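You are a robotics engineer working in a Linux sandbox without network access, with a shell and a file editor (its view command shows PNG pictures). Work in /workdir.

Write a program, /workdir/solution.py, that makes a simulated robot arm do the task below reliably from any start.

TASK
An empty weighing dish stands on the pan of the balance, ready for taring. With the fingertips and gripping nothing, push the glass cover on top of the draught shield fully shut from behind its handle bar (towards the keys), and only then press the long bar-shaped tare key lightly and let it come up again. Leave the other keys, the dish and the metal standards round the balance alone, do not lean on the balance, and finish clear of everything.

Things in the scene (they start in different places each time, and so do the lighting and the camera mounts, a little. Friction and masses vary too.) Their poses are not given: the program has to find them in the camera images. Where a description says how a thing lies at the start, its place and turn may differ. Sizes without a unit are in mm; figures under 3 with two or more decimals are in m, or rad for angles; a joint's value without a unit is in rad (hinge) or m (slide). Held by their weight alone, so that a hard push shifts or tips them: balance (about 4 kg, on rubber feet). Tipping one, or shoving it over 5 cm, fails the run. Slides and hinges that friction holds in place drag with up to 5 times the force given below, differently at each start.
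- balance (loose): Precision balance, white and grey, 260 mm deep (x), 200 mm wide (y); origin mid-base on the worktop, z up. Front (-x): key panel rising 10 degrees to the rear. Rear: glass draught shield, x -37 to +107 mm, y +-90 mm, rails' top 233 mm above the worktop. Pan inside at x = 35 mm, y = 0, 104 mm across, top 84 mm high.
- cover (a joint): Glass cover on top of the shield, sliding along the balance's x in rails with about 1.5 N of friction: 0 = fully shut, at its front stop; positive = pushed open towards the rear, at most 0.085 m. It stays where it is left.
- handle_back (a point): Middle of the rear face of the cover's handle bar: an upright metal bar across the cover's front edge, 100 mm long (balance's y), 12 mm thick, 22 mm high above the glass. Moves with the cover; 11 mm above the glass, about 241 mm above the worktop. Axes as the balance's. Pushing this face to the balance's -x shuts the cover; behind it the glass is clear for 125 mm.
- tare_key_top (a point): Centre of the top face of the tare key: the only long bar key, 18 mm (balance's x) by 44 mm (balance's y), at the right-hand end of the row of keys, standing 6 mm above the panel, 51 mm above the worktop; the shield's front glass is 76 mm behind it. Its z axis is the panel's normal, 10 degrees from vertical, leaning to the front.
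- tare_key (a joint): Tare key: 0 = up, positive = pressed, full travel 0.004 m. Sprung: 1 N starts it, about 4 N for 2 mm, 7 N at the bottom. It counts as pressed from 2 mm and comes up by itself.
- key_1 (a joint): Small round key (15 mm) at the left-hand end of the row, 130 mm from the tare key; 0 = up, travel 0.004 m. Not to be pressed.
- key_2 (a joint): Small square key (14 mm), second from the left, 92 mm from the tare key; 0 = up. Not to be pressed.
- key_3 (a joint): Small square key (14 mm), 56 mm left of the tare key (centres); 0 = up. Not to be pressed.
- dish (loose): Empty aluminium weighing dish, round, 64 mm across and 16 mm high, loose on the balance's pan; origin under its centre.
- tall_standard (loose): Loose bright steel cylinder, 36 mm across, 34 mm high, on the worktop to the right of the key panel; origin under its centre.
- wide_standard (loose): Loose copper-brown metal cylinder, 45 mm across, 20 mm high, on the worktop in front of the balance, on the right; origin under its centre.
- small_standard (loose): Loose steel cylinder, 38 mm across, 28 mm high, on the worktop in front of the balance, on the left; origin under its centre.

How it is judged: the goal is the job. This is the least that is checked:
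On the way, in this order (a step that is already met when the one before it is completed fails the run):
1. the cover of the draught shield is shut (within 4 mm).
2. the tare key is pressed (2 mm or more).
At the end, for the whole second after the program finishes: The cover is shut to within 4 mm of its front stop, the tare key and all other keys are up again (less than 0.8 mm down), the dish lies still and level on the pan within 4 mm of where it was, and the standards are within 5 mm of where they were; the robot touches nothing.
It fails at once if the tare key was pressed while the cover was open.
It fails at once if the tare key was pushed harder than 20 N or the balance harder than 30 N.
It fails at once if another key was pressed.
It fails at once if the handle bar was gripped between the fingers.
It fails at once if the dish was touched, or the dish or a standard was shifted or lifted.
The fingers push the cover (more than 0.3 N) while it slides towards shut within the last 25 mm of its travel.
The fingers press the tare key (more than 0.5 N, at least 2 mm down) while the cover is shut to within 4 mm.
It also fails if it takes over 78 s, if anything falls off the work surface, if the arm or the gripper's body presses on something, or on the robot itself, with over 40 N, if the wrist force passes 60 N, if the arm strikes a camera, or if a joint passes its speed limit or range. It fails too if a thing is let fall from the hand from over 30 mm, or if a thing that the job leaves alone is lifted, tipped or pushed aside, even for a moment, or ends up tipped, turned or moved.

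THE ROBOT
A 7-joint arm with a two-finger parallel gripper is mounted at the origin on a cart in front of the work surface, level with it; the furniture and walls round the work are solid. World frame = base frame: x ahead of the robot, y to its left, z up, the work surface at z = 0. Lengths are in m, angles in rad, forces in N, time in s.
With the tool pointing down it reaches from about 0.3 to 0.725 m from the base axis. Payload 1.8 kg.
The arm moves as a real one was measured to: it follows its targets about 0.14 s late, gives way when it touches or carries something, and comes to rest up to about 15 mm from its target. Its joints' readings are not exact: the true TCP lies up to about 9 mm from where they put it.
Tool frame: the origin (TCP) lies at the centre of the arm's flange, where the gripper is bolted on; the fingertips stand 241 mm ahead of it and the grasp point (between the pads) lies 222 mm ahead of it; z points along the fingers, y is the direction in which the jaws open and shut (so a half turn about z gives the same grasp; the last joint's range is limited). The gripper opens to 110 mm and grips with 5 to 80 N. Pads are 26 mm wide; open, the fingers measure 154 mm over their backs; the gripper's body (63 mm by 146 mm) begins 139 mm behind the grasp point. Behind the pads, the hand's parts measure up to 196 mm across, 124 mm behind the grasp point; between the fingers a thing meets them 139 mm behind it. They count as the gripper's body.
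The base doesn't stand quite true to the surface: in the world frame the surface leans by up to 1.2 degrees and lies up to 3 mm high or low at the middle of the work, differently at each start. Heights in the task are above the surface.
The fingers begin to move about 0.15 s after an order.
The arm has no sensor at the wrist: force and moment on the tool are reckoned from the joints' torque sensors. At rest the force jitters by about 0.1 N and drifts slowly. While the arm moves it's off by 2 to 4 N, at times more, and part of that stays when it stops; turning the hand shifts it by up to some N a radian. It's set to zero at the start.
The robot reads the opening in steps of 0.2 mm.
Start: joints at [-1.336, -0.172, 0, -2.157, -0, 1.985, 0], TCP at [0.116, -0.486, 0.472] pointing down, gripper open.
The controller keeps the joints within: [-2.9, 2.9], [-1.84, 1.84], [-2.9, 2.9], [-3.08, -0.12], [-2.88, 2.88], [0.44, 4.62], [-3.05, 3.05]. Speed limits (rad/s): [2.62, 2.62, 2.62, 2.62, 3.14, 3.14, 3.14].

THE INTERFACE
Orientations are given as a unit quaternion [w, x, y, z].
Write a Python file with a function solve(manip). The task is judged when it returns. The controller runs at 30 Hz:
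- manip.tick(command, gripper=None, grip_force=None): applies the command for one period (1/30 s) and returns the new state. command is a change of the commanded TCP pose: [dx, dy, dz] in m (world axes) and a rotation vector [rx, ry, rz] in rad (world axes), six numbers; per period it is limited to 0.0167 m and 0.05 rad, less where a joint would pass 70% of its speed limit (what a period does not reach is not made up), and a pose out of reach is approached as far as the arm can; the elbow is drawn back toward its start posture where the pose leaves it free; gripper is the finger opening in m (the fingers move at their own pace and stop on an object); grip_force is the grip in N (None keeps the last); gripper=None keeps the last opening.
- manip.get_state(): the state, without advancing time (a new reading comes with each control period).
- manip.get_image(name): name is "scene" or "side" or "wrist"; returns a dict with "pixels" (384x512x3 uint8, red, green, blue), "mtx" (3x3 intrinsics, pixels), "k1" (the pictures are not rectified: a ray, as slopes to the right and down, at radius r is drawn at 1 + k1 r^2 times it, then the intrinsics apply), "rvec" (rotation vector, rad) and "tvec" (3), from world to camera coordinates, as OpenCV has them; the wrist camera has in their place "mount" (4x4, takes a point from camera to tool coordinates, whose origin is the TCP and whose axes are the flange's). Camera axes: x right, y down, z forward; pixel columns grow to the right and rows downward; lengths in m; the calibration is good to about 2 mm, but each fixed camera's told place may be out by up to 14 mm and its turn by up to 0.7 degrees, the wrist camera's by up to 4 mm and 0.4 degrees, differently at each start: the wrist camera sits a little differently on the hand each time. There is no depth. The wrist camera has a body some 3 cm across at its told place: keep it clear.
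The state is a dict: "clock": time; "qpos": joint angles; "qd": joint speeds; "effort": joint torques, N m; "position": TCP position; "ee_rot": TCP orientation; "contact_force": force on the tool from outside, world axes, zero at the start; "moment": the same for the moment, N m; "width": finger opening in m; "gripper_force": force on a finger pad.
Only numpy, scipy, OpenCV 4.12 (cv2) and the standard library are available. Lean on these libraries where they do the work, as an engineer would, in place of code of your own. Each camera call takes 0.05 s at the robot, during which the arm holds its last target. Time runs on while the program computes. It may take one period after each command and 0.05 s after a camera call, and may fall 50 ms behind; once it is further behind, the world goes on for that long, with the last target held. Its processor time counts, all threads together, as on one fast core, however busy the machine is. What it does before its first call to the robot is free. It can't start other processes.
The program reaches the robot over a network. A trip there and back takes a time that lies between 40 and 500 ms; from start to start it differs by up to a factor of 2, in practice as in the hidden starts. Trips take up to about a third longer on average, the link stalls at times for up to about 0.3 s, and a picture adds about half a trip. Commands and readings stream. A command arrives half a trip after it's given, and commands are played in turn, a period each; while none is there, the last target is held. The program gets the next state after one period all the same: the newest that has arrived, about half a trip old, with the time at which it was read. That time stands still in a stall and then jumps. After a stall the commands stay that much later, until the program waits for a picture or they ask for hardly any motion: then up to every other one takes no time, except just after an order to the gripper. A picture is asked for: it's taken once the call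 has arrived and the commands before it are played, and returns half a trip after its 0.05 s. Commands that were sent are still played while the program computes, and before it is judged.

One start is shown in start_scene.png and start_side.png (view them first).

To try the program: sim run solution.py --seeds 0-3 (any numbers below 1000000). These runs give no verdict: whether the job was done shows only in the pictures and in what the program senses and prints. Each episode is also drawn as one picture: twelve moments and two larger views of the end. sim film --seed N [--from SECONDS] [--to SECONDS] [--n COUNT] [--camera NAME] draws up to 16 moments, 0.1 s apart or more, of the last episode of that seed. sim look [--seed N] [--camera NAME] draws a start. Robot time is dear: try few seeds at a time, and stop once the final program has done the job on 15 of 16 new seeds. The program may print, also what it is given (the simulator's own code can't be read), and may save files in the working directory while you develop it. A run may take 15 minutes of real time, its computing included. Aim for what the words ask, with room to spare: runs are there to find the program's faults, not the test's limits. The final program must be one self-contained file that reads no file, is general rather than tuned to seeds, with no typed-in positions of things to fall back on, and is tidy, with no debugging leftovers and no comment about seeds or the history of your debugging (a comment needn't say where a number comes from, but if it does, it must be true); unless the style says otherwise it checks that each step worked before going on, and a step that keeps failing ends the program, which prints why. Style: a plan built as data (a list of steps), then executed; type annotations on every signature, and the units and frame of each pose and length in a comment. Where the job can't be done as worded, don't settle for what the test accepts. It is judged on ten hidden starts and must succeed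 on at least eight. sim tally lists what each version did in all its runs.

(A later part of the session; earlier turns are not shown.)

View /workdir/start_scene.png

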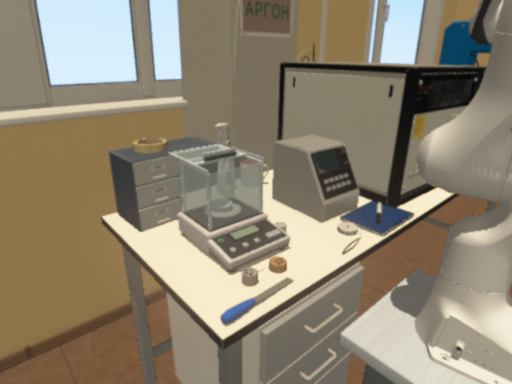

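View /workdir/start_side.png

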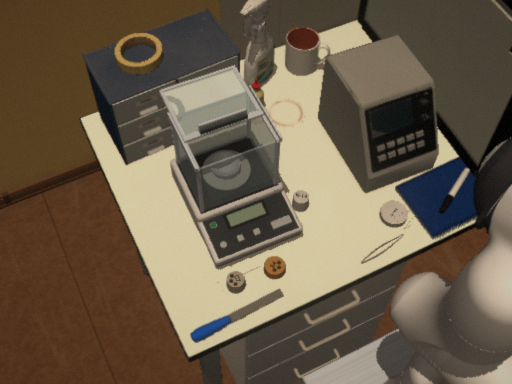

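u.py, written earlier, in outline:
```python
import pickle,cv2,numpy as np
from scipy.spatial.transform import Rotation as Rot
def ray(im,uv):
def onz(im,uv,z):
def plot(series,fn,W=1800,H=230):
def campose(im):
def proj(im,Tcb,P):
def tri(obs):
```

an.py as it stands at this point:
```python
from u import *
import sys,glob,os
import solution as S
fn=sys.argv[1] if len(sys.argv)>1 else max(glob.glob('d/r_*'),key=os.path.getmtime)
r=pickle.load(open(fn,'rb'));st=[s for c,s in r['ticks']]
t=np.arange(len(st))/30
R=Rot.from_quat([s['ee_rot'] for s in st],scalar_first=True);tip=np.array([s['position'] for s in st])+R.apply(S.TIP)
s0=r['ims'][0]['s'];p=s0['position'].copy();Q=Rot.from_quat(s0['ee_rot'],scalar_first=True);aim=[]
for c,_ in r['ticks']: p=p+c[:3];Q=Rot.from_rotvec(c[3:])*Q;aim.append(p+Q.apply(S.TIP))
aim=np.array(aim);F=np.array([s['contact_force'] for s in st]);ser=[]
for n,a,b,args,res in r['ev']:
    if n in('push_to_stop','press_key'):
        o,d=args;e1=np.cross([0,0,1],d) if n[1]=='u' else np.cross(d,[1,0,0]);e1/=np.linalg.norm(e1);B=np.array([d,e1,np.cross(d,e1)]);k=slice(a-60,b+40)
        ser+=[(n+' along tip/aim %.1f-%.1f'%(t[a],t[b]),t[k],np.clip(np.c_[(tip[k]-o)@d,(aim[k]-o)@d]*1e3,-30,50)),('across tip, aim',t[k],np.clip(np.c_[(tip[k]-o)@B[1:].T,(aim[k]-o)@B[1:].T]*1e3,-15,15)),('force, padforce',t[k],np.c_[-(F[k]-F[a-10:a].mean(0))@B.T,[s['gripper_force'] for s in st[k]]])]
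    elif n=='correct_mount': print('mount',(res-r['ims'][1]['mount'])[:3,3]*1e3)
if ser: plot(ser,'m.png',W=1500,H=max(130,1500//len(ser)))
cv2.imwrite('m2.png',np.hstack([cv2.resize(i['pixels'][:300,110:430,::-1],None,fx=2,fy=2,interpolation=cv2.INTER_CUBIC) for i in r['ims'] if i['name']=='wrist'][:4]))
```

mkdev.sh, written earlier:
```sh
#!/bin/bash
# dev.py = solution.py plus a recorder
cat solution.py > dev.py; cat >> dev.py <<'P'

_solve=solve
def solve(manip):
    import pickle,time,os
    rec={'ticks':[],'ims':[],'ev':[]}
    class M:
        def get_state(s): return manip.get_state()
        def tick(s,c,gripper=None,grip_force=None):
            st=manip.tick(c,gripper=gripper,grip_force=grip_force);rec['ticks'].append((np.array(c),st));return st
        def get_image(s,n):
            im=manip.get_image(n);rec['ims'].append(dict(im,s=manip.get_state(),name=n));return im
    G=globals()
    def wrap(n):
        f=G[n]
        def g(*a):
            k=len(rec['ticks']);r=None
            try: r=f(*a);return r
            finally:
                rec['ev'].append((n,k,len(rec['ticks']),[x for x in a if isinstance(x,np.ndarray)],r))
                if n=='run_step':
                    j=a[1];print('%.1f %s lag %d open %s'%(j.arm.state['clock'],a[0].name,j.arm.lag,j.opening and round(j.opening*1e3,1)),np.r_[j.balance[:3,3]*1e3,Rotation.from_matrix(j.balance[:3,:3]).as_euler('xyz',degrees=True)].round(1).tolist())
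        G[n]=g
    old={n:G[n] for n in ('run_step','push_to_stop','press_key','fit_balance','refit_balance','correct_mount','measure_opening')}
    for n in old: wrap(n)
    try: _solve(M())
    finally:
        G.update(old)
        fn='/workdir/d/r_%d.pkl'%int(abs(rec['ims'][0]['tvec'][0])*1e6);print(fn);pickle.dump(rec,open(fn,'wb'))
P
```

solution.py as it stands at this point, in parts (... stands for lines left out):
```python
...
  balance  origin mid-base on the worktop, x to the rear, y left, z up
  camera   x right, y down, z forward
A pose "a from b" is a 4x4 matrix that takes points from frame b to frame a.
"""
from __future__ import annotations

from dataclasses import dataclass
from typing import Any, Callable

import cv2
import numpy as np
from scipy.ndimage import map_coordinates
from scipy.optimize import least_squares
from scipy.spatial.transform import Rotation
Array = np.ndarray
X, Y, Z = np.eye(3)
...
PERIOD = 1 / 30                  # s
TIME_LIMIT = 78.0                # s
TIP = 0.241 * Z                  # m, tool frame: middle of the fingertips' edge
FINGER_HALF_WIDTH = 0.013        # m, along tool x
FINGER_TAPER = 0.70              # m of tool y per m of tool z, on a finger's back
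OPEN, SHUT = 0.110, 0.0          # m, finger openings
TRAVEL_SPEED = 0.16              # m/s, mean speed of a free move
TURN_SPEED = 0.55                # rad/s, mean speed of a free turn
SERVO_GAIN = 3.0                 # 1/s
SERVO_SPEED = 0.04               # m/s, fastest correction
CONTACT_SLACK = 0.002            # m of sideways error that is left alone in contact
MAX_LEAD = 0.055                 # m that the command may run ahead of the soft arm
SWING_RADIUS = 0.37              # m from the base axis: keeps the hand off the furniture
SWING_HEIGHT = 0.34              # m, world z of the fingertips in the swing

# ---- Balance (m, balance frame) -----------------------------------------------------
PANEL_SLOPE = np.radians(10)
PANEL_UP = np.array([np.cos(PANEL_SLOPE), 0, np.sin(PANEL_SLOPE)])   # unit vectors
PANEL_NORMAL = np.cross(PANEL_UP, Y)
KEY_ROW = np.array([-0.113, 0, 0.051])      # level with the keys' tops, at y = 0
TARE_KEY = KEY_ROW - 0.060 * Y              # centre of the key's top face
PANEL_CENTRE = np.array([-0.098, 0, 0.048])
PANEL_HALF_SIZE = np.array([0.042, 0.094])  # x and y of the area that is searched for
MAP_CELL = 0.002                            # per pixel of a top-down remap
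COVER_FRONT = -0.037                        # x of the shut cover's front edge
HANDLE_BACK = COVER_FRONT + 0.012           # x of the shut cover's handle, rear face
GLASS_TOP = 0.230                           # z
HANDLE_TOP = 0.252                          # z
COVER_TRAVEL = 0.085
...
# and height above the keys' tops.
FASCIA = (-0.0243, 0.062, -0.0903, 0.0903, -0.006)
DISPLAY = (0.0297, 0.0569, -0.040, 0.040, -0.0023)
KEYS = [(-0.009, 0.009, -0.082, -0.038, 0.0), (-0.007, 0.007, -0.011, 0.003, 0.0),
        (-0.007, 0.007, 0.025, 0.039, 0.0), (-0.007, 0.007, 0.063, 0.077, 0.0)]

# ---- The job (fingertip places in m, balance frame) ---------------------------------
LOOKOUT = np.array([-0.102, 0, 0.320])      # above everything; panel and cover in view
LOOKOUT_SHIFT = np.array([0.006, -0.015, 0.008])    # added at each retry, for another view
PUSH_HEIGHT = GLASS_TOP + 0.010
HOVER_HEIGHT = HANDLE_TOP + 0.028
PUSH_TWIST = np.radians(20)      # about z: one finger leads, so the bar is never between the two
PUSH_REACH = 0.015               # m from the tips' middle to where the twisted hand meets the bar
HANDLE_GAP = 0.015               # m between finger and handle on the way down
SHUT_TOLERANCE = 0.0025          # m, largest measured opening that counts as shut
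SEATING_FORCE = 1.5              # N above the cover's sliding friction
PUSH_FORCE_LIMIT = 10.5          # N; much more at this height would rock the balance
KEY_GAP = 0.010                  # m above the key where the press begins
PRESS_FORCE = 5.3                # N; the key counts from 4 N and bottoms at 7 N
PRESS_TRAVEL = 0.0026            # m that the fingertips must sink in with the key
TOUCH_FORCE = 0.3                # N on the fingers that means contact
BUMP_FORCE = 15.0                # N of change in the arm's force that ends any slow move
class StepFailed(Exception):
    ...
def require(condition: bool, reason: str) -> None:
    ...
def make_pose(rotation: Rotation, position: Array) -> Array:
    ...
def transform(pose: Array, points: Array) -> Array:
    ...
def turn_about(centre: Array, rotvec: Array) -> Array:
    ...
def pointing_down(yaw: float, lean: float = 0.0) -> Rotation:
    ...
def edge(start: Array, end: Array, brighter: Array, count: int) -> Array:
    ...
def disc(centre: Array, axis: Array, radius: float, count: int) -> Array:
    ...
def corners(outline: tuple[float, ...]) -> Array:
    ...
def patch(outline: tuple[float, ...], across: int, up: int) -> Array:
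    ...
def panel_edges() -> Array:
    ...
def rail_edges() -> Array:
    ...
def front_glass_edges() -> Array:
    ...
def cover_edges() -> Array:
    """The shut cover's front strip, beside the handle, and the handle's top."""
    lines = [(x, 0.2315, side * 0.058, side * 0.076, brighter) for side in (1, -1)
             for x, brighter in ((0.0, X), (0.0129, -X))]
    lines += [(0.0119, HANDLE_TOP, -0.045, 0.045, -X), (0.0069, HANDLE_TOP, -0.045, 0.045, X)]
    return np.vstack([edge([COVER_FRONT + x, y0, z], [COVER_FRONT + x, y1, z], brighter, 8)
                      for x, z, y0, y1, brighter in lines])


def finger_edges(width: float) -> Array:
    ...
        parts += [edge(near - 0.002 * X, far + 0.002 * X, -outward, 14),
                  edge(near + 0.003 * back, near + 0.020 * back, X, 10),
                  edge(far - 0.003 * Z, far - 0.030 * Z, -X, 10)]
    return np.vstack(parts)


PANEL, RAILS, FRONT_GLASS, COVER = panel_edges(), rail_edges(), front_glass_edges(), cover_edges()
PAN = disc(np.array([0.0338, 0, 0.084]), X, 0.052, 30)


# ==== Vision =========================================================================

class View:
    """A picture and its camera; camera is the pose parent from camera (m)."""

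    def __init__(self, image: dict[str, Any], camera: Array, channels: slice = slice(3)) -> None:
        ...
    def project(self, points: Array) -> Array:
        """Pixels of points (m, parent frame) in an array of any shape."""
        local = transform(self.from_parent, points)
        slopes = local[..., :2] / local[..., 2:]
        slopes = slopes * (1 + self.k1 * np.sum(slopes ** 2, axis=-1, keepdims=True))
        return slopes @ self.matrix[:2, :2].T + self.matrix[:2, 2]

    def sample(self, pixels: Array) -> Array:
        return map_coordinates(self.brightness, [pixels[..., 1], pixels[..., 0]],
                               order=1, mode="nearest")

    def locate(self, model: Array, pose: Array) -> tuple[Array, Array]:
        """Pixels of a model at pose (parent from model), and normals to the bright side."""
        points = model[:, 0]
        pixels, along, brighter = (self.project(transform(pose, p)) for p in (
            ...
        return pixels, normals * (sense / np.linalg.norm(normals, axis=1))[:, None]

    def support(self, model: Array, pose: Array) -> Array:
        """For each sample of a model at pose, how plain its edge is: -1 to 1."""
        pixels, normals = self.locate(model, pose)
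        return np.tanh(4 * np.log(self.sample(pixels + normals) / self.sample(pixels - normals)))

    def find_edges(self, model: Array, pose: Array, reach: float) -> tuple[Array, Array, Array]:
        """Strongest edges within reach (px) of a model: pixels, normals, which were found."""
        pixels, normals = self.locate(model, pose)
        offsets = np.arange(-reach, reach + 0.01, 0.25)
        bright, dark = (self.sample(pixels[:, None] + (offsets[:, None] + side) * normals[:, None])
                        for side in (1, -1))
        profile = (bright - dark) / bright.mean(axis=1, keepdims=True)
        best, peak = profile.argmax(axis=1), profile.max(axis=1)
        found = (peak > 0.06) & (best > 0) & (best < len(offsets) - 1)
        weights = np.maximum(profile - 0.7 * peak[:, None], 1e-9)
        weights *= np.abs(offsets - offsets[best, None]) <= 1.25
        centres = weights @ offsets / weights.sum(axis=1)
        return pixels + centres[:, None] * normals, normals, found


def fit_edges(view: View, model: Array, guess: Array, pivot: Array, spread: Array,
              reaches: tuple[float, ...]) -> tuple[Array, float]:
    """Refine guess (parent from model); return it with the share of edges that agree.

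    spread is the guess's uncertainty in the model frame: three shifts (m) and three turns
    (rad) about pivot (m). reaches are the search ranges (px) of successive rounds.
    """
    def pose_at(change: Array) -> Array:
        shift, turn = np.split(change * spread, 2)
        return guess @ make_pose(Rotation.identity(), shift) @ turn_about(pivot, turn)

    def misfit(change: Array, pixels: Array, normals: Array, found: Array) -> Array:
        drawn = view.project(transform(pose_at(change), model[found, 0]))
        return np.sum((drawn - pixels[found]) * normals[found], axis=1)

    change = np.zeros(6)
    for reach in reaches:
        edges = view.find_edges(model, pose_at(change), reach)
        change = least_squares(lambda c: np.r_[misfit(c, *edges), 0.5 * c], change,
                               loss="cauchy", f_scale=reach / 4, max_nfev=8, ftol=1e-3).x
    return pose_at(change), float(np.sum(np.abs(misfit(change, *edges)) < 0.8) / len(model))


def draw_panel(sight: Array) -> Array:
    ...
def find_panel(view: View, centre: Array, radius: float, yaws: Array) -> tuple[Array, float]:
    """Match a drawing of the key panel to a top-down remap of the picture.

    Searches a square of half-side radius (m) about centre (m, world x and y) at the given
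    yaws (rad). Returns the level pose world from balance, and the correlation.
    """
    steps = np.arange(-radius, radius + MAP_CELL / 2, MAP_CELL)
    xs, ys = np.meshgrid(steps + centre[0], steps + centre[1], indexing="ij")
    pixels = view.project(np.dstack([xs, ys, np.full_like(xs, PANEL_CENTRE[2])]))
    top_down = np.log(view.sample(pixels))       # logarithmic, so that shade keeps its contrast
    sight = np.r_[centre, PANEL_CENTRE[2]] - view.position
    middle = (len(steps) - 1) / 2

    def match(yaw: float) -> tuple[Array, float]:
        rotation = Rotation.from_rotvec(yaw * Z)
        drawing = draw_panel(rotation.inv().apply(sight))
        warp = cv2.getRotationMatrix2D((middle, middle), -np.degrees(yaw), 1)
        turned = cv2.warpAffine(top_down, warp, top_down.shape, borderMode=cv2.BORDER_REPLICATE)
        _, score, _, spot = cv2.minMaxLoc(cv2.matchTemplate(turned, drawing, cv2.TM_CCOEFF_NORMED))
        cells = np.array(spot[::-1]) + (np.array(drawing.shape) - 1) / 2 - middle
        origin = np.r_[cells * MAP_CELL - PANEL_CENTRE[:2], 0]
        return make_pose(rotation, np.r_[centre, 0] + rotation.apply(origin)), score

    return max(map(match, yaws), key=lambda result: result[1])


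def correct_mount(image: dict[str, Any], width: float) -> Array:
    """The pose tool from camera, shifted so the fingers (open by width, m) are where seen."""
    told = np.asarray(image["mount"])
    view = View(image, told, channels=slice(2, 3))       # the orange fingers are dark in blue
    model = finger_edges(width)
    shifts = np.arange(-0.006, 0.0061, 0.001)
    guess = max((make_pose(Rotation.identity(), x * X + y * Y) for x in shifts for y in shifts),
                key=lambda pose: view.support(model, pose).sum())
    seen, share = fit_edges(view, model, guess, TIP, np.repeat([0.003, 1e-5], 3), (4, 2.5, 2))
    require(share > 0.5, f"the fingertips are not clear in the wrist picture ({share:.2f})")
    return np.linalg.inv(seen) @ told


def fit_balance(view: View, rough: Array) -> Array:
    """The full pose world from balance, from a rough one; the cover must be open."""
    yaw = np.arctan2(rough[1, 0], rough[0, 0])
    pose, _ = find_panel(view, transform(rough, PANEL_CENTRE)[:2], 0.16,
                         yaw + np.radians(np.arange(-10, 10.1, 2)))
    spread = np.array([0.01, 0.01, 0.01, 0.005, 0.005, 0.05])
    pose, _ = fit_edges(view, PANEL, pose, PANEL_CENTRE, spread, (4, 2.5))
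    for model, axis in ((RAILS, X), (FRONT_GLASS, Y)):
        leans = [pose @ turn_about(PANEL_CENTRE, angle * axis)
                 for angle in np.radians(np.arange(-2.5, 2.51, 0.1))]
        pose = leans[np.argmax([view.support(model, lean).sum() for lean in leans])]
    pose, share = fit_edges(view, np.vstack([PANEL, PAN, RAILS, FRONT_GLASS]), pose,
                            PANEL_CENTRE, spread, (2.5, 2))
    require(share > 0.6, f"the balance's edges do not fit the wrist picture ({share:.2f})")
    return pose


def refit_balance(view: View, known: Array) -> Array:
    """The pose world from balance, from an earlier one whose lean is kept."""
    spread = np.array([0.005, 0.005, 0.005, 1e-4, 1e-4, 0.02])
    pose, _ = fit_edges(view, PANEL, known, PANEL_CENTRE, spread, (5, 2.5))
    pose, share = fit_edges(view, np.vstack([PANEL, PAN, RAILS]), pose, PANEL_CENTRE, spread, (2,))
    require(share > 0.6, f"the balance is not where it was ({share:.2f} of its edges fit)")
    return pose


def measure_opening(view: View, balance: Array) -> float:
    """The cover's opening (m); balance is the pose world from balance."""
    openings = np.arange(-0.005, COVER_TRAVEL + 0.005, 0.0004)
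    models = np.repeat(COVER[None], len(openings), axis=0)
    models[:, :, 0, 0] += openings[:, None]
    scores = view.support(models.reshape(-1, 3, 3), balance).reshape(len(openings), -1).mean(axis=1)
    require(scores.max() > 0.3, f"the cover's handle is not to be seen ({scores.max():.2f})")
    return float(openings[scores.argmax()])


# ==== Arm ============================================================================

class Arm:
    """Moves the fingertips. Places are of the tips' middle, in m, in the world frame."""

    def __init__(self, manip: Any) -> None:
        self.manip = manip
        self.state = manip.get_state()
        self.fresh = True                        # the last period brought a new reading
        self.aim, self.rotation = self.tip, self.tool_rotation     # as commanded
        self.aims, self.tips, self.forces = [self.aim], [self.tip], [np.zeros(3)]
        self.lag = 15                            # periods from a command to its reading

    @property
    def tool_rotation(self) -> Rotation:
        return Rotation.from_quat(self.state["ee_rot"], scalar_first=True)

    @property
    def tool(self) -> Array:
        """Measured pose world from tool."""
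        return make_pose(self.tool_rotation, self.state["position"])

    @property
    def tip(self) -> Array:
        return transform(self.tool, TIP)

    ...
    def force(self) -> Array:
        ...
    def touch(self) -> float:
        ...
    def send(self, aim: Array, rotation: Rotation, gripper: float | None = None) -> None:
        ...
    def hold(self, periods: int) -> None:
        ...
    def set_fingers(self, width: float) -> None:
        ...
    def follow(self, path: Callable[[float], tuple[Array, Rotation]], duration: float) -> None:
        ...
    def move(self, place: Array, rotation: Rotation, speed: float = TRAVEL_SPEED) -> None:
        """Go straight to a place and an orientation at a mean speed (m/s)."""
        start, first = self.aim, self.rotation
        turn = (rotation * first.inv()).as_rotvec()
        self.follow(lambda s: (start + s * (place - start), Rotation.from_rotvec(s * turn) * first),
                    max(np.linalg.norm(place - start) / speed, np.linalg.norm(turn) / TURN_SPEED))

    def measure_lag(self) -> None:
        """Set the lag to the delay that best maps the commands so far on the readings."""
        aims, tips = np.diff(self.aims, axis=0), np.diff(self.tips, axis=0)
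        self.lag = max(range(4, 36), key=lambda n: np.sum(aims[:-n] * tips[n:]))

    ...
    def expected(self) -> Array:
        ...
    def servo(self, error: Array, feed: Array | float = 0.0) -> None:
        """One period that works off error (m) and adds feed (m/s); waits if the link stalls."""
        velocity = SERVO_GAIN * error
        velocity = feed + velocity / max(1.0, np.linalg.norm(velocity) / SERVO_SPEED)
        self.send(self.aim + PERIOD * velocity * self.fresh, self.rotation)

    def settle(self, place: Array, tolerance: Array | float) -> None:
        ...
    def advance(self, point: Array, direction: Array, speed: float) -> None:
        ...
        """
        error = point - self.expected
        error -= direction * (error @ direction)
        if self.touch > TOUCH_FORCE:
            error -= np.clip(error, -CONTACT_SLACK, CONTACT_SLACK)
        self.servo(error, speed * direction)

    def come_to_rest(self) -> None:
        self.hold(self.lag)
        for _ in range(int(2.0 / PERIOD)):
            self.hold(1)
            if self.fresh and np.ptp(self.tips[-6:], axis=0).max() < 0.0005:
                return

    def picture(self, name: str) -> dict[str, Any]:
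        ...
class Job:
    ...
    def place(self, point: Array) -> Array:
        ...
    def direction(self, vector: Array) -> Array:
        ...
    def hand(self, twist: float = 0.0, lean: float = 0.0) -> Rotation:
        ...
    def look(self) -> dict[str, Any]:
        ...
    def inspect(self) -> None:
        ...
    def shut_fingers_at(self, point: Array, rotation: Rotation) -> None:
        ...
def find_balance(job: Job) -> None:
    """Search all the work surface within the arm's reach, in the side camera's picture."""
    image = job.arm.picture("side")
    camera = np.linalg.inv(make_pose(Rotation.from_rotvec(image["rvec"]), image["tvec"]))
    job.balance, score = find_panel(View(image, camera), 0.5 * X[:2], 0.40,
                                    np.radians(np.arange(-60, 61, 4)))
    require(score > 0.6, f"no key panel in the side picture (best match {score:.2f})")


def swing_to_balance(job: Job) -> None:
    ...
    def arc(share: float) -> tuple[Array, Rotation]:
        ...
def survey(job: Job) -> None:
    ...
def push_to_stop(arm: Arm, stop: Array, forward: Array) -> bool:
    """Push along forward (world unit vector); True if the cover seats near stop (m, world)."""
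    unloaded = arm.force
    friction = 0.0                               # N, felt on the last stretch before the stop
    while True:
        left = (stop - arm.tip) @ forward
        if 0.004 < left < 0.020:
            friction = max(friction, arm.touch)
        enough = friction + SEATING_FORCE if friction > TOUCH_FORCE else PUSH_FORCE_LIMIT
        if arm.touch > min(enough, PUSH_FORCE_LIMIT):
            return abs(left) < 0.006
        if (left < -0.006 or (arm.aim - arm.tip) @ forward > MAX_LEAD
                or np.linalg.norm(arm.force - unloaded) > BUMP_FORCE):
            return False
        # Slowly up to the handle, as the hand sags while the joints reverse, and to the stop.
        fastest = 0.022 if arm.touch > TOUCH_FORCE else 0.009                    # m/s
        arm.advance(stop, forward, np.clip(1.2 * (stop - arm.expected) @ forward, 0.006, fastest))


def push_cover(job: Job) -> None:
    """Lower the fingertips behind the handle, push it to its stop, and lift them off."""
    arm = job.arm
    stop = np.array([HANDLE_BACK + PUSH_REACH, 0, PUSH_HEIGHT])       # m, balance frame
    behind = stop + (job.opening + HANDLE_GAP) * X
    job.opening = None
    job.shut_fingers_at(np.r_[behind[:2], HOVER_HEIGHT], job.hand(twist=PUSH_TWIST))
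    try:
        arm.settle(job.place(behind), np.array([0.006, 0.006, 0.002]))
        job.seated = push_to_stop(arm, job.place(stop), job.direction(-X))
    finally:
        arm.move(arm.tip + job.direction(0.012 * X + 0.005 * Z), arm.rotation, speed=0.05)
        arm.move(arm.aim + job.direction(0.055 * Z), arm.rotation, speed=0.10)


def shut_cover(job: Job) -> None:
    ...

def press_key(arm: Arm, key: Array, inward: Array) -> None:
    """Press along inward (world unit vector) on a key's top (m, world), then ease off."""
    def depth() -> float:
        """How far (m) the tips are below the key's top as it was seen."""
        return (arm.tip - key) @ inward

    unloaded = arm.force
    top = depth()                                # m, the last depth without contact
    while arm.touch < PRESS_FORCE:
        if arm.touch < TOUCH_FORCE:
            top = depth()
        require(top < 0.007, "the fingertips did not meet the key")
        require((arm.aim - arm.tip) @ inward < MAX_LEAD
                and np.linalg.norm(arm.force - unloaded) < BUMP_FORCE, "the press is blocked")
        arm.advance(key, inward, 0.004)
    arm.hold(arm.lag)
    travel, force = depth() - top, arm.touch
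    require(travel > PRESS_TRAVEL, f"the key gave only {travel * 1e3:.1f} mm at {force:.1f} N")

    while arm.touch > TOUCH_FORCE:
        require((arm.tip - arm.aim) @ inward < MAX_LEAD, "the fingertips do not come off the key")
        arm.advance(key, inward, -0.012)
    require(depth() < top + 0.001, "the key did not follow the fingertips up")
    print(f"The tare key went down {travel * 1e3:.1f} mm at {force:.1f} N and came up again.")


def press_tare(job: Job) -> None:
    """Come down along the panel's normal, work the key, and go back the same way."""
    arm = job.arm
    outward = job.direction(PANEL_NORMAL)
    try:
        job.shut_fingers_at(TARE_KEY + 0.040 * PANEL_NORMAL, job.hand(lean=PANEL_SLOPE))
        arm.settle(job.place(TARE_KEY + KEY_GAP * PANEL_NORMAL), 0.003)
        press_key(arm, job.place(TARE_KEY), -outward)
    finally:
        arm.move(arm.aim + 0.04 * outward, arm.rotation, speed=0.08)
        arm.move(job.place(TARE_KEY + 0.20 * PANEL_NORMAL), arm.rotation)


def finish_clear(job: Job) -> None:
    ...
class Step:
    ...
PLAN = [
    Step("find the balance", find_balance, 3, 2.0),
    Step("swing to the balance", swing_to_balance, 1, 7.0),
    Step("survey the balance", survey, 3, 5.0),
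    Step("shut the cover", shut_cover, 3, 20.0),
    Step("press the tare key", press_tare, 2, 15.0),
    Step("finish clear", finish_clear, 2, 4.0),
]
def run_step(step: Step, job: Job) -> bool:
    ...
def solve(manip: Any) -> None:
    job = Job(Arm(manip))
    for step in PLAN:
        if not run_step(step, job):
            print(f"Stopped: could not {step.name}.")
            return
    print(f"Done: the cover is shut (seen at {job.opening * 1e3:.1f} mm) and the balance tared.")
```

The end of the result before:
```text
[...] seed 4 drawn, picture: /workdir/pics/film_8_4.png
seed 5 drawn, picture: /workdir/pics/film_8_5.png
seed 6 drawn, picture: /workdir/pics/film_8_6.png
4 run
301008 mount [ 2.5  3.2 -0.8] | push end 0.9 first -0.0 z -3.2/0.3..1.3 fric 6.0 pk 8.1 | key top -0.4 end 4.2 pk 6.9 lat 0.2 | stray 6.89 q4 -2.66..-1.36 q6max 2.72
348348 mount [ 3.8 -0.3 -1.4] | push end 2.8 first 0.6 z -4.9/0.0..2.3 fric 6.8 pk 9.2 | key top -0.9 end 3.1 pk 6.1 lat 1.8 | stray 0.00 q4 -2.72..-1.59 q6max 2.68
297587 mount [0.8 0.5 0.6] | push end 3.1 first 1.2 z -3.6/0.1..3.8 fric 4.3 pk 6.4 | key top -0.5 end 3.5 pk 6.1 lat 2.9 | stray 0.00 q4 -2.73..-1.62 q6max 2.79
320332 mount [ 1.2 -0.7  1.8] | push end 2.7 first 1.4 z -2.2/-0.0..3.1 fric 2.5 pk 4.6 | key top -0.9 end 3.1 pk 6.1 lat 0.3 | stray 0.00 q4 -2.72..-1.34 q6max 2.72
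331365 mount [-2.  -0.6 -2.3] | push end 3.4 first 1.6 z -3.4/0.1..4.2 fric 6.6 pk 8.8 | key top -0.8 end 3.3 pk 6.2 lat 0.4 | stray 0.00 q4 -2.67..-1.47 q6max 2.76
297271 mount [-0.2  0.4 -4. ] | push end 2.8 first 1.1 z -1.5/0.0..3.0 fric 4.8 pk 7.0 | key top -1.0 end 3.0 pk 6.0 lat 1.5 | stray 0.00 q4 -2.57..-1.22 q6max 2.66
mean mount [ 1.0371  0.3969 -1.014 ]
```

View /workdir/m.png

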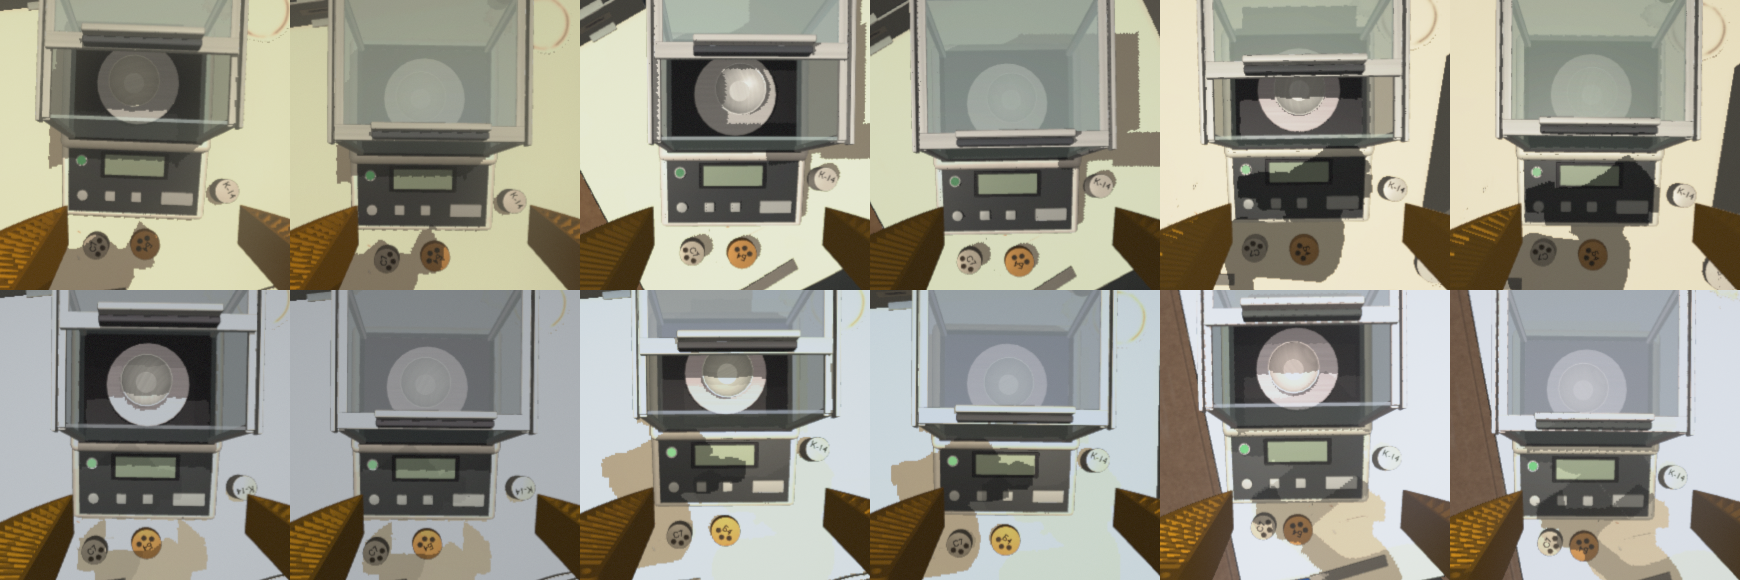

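```bash
cd /workdir; python3 - <<'E'
s=open('solution.py').read()
def rep(a,b):
    global s
    assert s.count(a)==1,a
    s=s.replace(a,b)
rep('''PUSH_REACH = 0.015               # m from the tips' middle to where the twisted hand meets the bar
''','')
rep('HANDLE_BACK + PUSH_REACH','HANDLE_BACK + FINGER_HALF_WIDTH')
rep('[-0.102, 0, 0.320]','[-0.096, 0, 0.325]')
rep('HANDLE_GAP = 0.015','HANDLE_GAP = 0.016')
open('solution.py','w').write(s)
E
cat > t3.py <<'E'
from u import *
import sys,glob,os,re
import solution as S
rng=np.random.default_rng(0);seen=[]
def req(c,m):
    seen.append(float(re.search(r'\((\S+?)[ )]',m).group(1)))
    if not c: raise S.StepFailed(m)
S.require=req
def second(v,B):
    o=np.arange(-.005,.09,.0004);m=np.repeat(S.COVER[None],len(o),0);m[:,:,0,0]+=o[:,None]
    s=v.support(m.reshape(-1,3,3),B).reshape(len(o),-1).mean(1);return round(s[abs(o-o[s.argmax()])>.003].max(),2)
for fn in sorted(glob.glob('d/r_*'),key=os.path.getmtime)[-int(sys.argv[1]):]:
    r=pickle.load(open(fn,'rb'));w=[i for i in r['ims'] if i['name']=='wrist'];B0=[e[4] for e in r['ev'] if e[0]=='fit_balance'][-1]
    res=[];bad=0;sc=S.find_panel(S.View(r['ims'][0],campose(r['ims'][0])),np.array([.5,0]),.4,np.radians(np.arange(-60,61,4)))[1]
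    for k in range(int(sys.argv[2])):
        ims=[dict(i) for i in (w[0],w[-1])];rough=B0.copy()
        if k:
            g,b=rng.uniform(.6,1.3),rng.uniform(.3,1.)
            for i in ims: i['pixels']=np.clip(cv2.GaussianBlur(i['pixels'].astype(float),(0,0),b)*g+rng.normal(0,2.5,i['pixels'].shape),0,255).astype(np.uint8)
            rough=B0@S.make_pose(Rot.from_rotvec([0,0,rng.uniform(-.1,.1)]),np.r_[rng.uniform(-.03,.03,2),0]);rough[2,3]=0
        seen.clear()
        try:
            m=S.correct_mount(ims[0],ims[0]['s']['width']);v=[S.View(i,campose(i)@np.linalg.inv(i['mount'])@m) for i in ims]
            B=S.fit_balance(v[0],rough);o=S.measure_opening(v[0],B);B2=S.refit_balance(v[1],B);o2=S.measure_opening(v[1],B2)
            res.append(np.r_[S.transform(B,np.array([0,0,.23])),o,o2]*1e3)
            if not k: print(fn[4:-4],'side %.2f'%sc,seen,'2nd',second(v[0],B),second(v[1],B2),end=' ')
        except S.StepFailed as e: bad+=1;print(e,end=';')
    print('dev',np.abs(np.array(res)-res[0]).max(0).round(1),'bad',bad)
E
python3 t3.py 6 12
./mkdev.sh; cat >> dev.py <<'E'

_p=push_to_stop
def push_to_stop(arm,stop,forward,n=[0]):
    n[0]+=1
    if n[0]>1: return _p(arm,stop,forward)
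    while (stop-arm.tip)@forward>0.0065: arm.advance(stop,forward,np.clip(1.2*(stop-arm.expected)@forward-.008,.004,.022 if arm.touch>.3 else .009))
    return True
E
sim run dev.py --seeds 7; python3 st.py 1
```

```text
301008 side 0.83 [1.0, 0.96, 0.63, 0.9, 0.7] 2nd 0.29 0.08 dev [0.1 0.  0.4 0.  0.4] bad 0
348348 side 0.89 [0.93, 0.98, 0.76, 0.89, 0.78] 2nd 0.23 0.03 dev [0.  0.1 0.1 0.  0. ] bad 0
297587 side 0.90 [0.97, 0.96, 0.78, 0.87, 0.8] 2nd 0.37 0.07 dev [0.  0.  0.4 0.  0. ] bad 0
320332 side 0.83 [1.0, 0.98, 0.82, 0.88, 0.87] 2nd 0.33 0.09 dev [0.1 0.1 0.4 0.4 0.4] bad 0
331365 side 0.90 [0.93, 0.93, 0.87, 0.86, 0.88] 2nd 0.29 0.04 dev [0.1 0.1 0.4 0.  0. ] bad 0
297271 side 0.89 [0.96, 0.95, 0.78, 0.86, 0.81] 2nd 0.29 0.08 dev [0.2 0.1 1.2 0.4 0.4] bad 0
seed 7: ran (53.96 s, 0.28 s of it while the program computed)
  peaks (forces smoothed over 0.04 s; joint_speed as a share of its limit): {'wrist_N': 9.5, 'joint_speed': 0.36}
  printed:
    0.2 find the balance lag 15 open None [574.8, 144.1, 0.0, 0.0, 0.0, -20.0]
    6.1 swing to the balance lag 10 open None [574.8, 144.1, 0.0, 0.0, 0.0, -20.0]
    8.8 survey the balance lag 10 open 60.6 [578.6, 136.4, 8.3, 1.3, -0.7, -21.1]
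    shut the cover, try 1 of 3: the cover is 5.0 mm open
    38.2 shut the cover lag 10 open 0.2 [578.9, 135.9, 8.2, 1.3, -0.7, -21.1]
    The tare key went down 4.2 mm at 6.1 N and came up again.
    50.8 press the tare key lag 10 open 0.2 [578.9, 135.9, 8.2, 1.3, -0.7, -21.1]
    52.5 finish clear lag 10 open 0.2 [578.5, 136.8, 8.2, 1.3, -0.7, -21.1]
    Done: the cover is shut (seen at 0.2 mm) and the balance tared.
    /workdir/d/r_293431.pkl
seed 7 drawn, picture: /workdir/pics/film_9_7.png
1 run
293431 mount [1.1 1.3 0.3] | push end -4.4 first -1.0 z -6.1/0.6..1.9 fric 6.7 pk 6.8 | push end 0.5 first -0.9 z -3.2/-0.0..2.6 fric 5.4 pk 8.6 | key top -1.0 end 3.2 pk 6.2 lat 1.7 | stray 0.00 q4 -2.67..-1.51 q6max 2.70
mean mount [1.118  1.315  0.2754]
```

```bash
cd /workdir; python3 an.py
```

View /workdir/m.png

```text
mount [1.118  1.315  0.2754]
```

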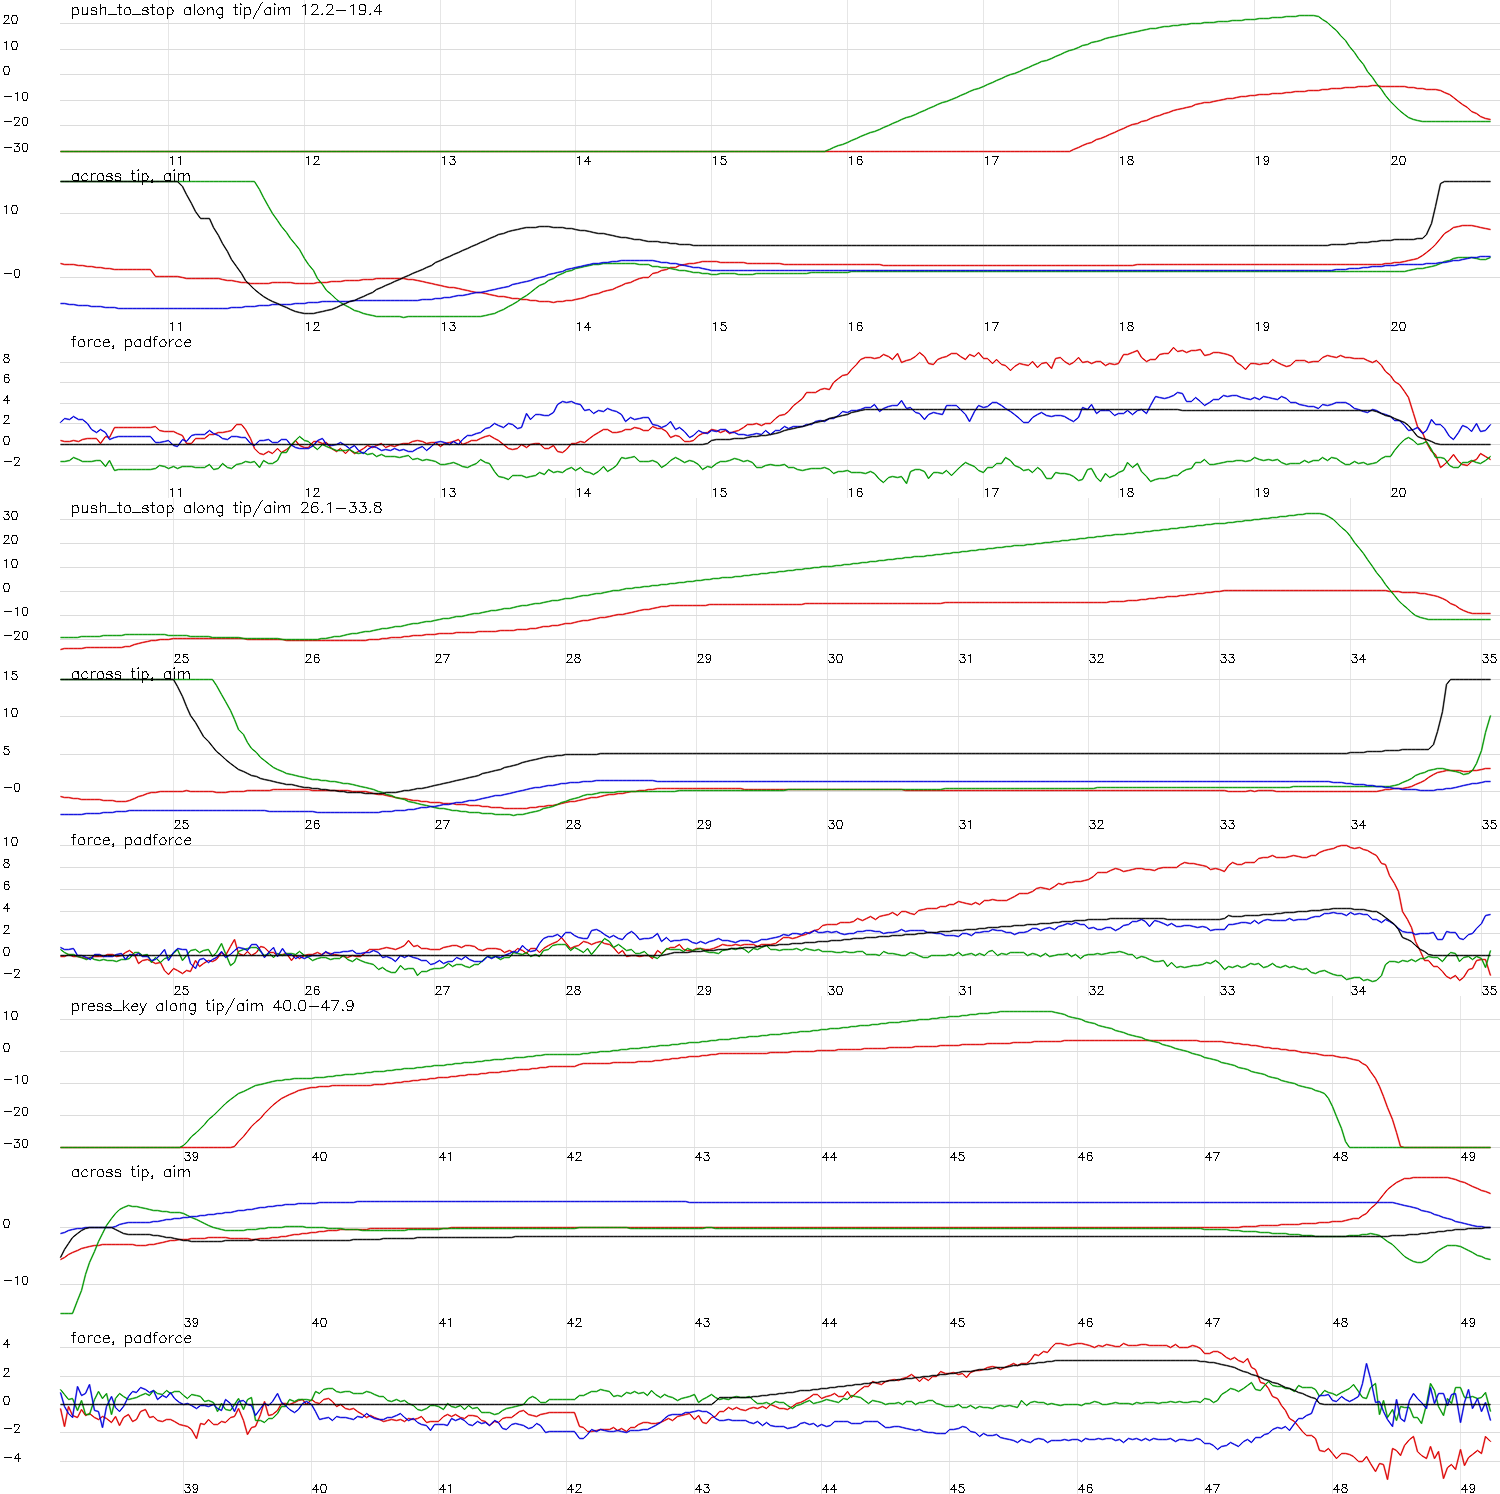

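```bash
cd /workdir; python3 - <<'E'
s=open('solution.py').read()
def rep(a,b):
    global s
    assert s.count(a)==1,a
    s=s.replace(a,b)
def between(a,b,new):
    global s
    i=s.index(a);j=s.index(b,i);s=s[:i]+new+s[j:]
rep('''SERVO_SPEED = 0.04               # m/s, fastest correction
''','''SERVO_CREEP = 0.006              # m/s, speed limit of a correction at its goal ...
SERVO_TAPER = 0.8                # 1/s ... and its rise with distance: the link's delay varies
''')
rep('''        velocity = SERVO_GAIN * error
        velocity = feed + velocity / max(1.0, np.linalg.norm(velocity) / SERVO_SPEED)
''','''        velocity = feed + error * min(
            SERVO_GAIN, SERVO_TAPER + SERVO_CREEP / (np.linalg.norm(error) + 1e-9))
''')
rep('scores.max() > 0.3,','scores.max() > 0.45,')
between('    unloaded = arm.force\n    top = depth()','    arm.hold(arm.lag)\n    travel','''    def press_until(force: float) -> None:
        """Go in slowly until the fingers feel force (N)."""
        while arm.touch < force:
            require(depth() < 0.010, "the fingertips did not meet the key")
            require((arm.aim - arm.tip) @ inward < MAX_LEAD
                    and np.linalg.norm(arm.force - unloaded) < BUMP_FORCE, "the press is blocked")
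            arm.advance(key, inward, 0.004)

    unloaded = arm.force
    press_until(TOUCH_FORCE)
    top = depth()
    press_until(PRESS_FORCE)
''')
rep('''        change = least_squares(lambda c: np.r_[misfit(c, *edges), 0.5 * c], change,
                               loss="cauchy", f_scale=reach / 4, max_nfev=8, ftol=1e-3).x
''','''        change = least_squares(residuals, change, args=edges, loss="cauchy", f_scale=reach / 4,
                               max_nfev=8, ftol=1e-3).x
''')
rep('''    change = np.zeros(6)
''','''    def residuals(change: Array, *edges: Array) -> Array:
        return np.r_[misfit(change, *edges), 0.5 * change]

    change = np.zeros(6)
''')
rep('key=lambda result: result[1])','key=itemgetter(1))')
rep('from typing','from operator import itemgetter\nfrom typing')
rep('''    guess = max((make_pose(Rotation.identity(), x * X + y * Y) for x in shifts for y in shifts),
                key=lambda pose: view.support(model, pose).sum())
''','''    guess = view.best_pose(model, [make_pose(Rotation.identity(), x * X + y * Y)
                                   for x in shifts for y in shifts])
''')
rep('''        leans = [pose @ turn_about(PANEL_CENTRE, angle * axis)
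                 for angle in np.radians(np.arange(-2.5, 2.51, 0.1))]
        pose = leans[np.argmax([view.support(model, lean).sum() for lean in leans])]
''','''        pose = view.best_pose(model, [pose @ turn_about(PANEL_CENTRE, angle * axis)
                                      for angle in np.radians(np.arange(-3, 3.01, 0.1))])
''')
rep('''    def find_edges(''','''    def best_pose(self, model: Array, poses: list[Array]) -> Array:
        """Of several poses (parent from model), the one whose edges are plainest."""
        return poses[np.argmax([self.support(model, pose).sum() for pose in poses])]

    def find_edges(''')
rep('''        self.follow(lambda s: (start + s * (place - start), Rotation.from_rotvec(s * turn) * first),
                    max(np.linalg.norm(place - start) / speed, np.linalg.norm(turn) / TURN_SPEED))
''','''
        def line(share: float) -> tuple[Array, Rotation]:
            return start + share * (place - start), Rotation.from_rotvec(share * turn) * first

        self.follow(line, max(np.linalg.norm(place - start) / speed,
                              np.linalg.norm(turn) / TURN_SPEED))
''')
rep('''        self.lag = max(range(4, 36), key=lambda n: np.sum(aims[:-n] * tips[n:]))
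''','''        lags = range(4, 36)
        self.lag = lags[np.argmax([np.sum(aims[:-lag] * tips[lag:]) for lag in lags])]
''')
rep('''    shifts = np.arange(-0.006, 0.0061, 0.001)
''','''    shifts = np.arange(-0.006, 0.0061, 0.001)            # m, tool frame
''')
rep('''    spread = np.array([0.01, 0.01, 0.01, 0.005, 0.005, 0.05])
''','''    spread = np.array([0.01, 0.01, 0.01, 0.005, 0.005, 0.05])        # m and rad, balance frame
''')
rep('''    spread = np.array([0.005, 0.005, 0.005, 1e-4, 1e-4, 0.02])
''','''    spread = np.array([0.005, 0.005, 0.005, 1e-4, 1e-4, 0.02])       # m and rad, balance frame
''')
rep("and the handle's top.\"\"\"","and the handle's top (balance frame).\"\"\"")
rep('''PAN = disc(np.array([0.0338, 0, 0.084]), X, 0.052, 30)
''','''PAN = disc(np.array([0.0338, 0, 0.084]), X, 0.052, 30)       # m, balance frame
''')
rep('''    def sample(self, pixels: Array) -> Array:
''','''    def sample(self, pixels: Array) -> Array:
        """Brightness at pixels (column, row)."""
''')
rep('''    def tip(self) -> Array:
''','''    def tip(self) -> Array:
        """Measured place of the tips."""
''')
rep('''    def come_to_rest(self) -> None:
''','''    def come_to_rest(self) -> None:
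        """Wait until the tips move less than 0.5 mm in 0.2 s, for 2 s at most."""
''')
rep('''    """Search all the work surface within the arm's reach, in the side camera's picture."""''','''    """Search the side picture, over 0.8 m square (world frame) round the arm's mid-reach."""''')
rep('''job.opening + HANDLE_GAP) * X
''','''job.opening + HANDLE_GAP) * X                    # m, balance frame
''')
rep('''    finally:
        arm.move(arm.tip + job''','''    finally:                                     # back off, then up (m, balance axes)
        arm.move(arm.tip + job''')
rep('''    finally:
        arm.move(arm.aim + 0.04''','''    finally:                                     # out along the panel's normal (m)
        arm.move(arm.aim + 0.04''')
rep('''        if arm.touch > min(enough, PUSH_FORCE_LIMIT):
''','''        if arm.touch > min(enough, PUSH_FORCE_LIMIT):
            print(f"The cover slid at {friction:.1f} N and was pushed home at {arm.touch:.1f} N.")
''')
rep('''        left = (stop - arm.tip) @ forward
''','''        left = (stop - arm.tip) @ forward        # m still to go
''')
rep('''and the balance tared.")''','''and the key pressed.")''')
rep('''    print(f"Done: the cover is shut (seen at {job.opening * 1e3:.1f} mm) and the key pressed.")''','''    print(f"Done: the cover is shut (seen at {job.opening * 1e3:.1f} mm), the tare key pressed.")''')
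open('solution.py','w').write(s)
E
grep -n lambda solution.py; awk 'length>101{print FILENAME":"FNR}' solution.py; python3 t3.py 3 2; ./mkdev.sh; sim run dev.py --seeds 7-8; python3 st.py 2
```

```text
331365 side 0.90 [0.93, 0.93, 0.87, 0.86, 0.88] 2nd 0.29 0.04 dev [0.  0.  0.1 0.  0. ] bad 0
297271 side 0.89 [0.96, 0.95, 0.78, 0.86, 0.81] 2nd 0.29 0.08 dev [0.1 0.  0.4 0.4 0. ] bad 0
293431 side 0.91 [1.0, 0.96, 0.87, 0.85, 0.89] 2nd 0.35 0.04 dev [0.  0.  0.1 0.  0. ] bad 0
seed 7: ran (41.41 s, 0.25 s of it while the program computed)
  peaks (forces smoothed over 0.04 s; joint_speed as a share of its limit): {'wrist_N': 9.71, 'joint_speed': 0.35}
  printed:
    0.2 find the balance lag 15 open None [574.8, 144.1, 0.0, 0.0, 0.0, -20.0]
    6.1 swing to the balance lag 10 open None [574.8, 144.1, 0.0, 0.0, 0.0, -20.0]
    8.8 survey the balance lag 10 open 60.6 [578.6, 136.4, 8.3, 1.3, -0.7, -21.1]
    The cover slid at 6.7 N and was pushed home at 8.2 N.
    25.3 shut the cover lag 10 open 0.2 [578.8, 136.0, 8.2, 1.3, -0.7, -21.1]
    The tare key went down 4.0 mm at 5.9 N and came up again.
    38.2 press the tare key lag 10 open 0.2 [578.8, 136.0, 8.2, 1.3, -0.7, -21.1]
    40.0 finish clear lag 10 open 0.2 [578.5, 136.8, 8.2, 1.3, -0.7, -21.1]
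    Done: the cover is shut (seen at 0.2 mm), the tare key pressed.
    /workdir/d/r_293431.pkl
seed 8: ran (46.5 s, 0.26 s of it while the program computed)
  peaks (forces smoothed over 0.04 s; joint_speed as a share of its limit): {'wrist_N': 7.86, 'joint_speed': 0.43}
  printed:
    0.3 find the balance lag 15 open None [558.0, 126.3, 0.0, 0.0, 0.0, 8.0]
    6.4 swing to the balance lag 18 open None [558.0, 126.3, 0.0, 0.0, 0.0, 8.0]
    8.9 survey the balance lag 18 open 80.6 [566.7, 149.7, 4.5, -0.4, -0.3, 9.5]
    The cover slid at 5.1 N and was pushed home at 6.6 N.
    28.3 shut the cover lag 18 open -0.2 [566.6, 150.3, 4.4, -0.4, -0.3, 9.5]
    The tare key went down 4.2 mm at 6.2 N and came up again.
    42.9 press the tare key lag 18 open -0.2 [566.6, 150.3, 4.4, -0.4, -0.3, 9.5]
    45.0 finish clear lag 18 open 0.2 [566.3, 150.8, 4.3, -0.4, -0.3, 9.4]
    Done: the cover is shut (seen at 0.2 mm), the tare key pressed.
    /workdir/d/r_314195.pkl
seed 7 drawn, picture: /workdir/pics/film_11_7.png
seed 8 drawn, picture: /workdir/pics/film_11_8.png
2 run
293431 mount [1.1 1.3 0.3] | push end 0.5 first -1.2 z -3.6/0.2..2.8 fric 6.7 pk 8.8 | key top -1.0 end 3.0 pk 5.9 lat 1.6 | stray 0.00 q4 -2.67..-1.51 q6max 2.70
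314195 mount [2.  1.6 0.3] | push end 1.4 first -0.1 z -3.7/-0.1..4.5 fric 5.1 pk 7.3 | key top -1.0 end 3.1 pk 6.2 lat 0.3 | stray 0.00 q4 -2.68..-1.35 q6max 2.74
mean mount [1.5773 1.4541 0.3046]
```

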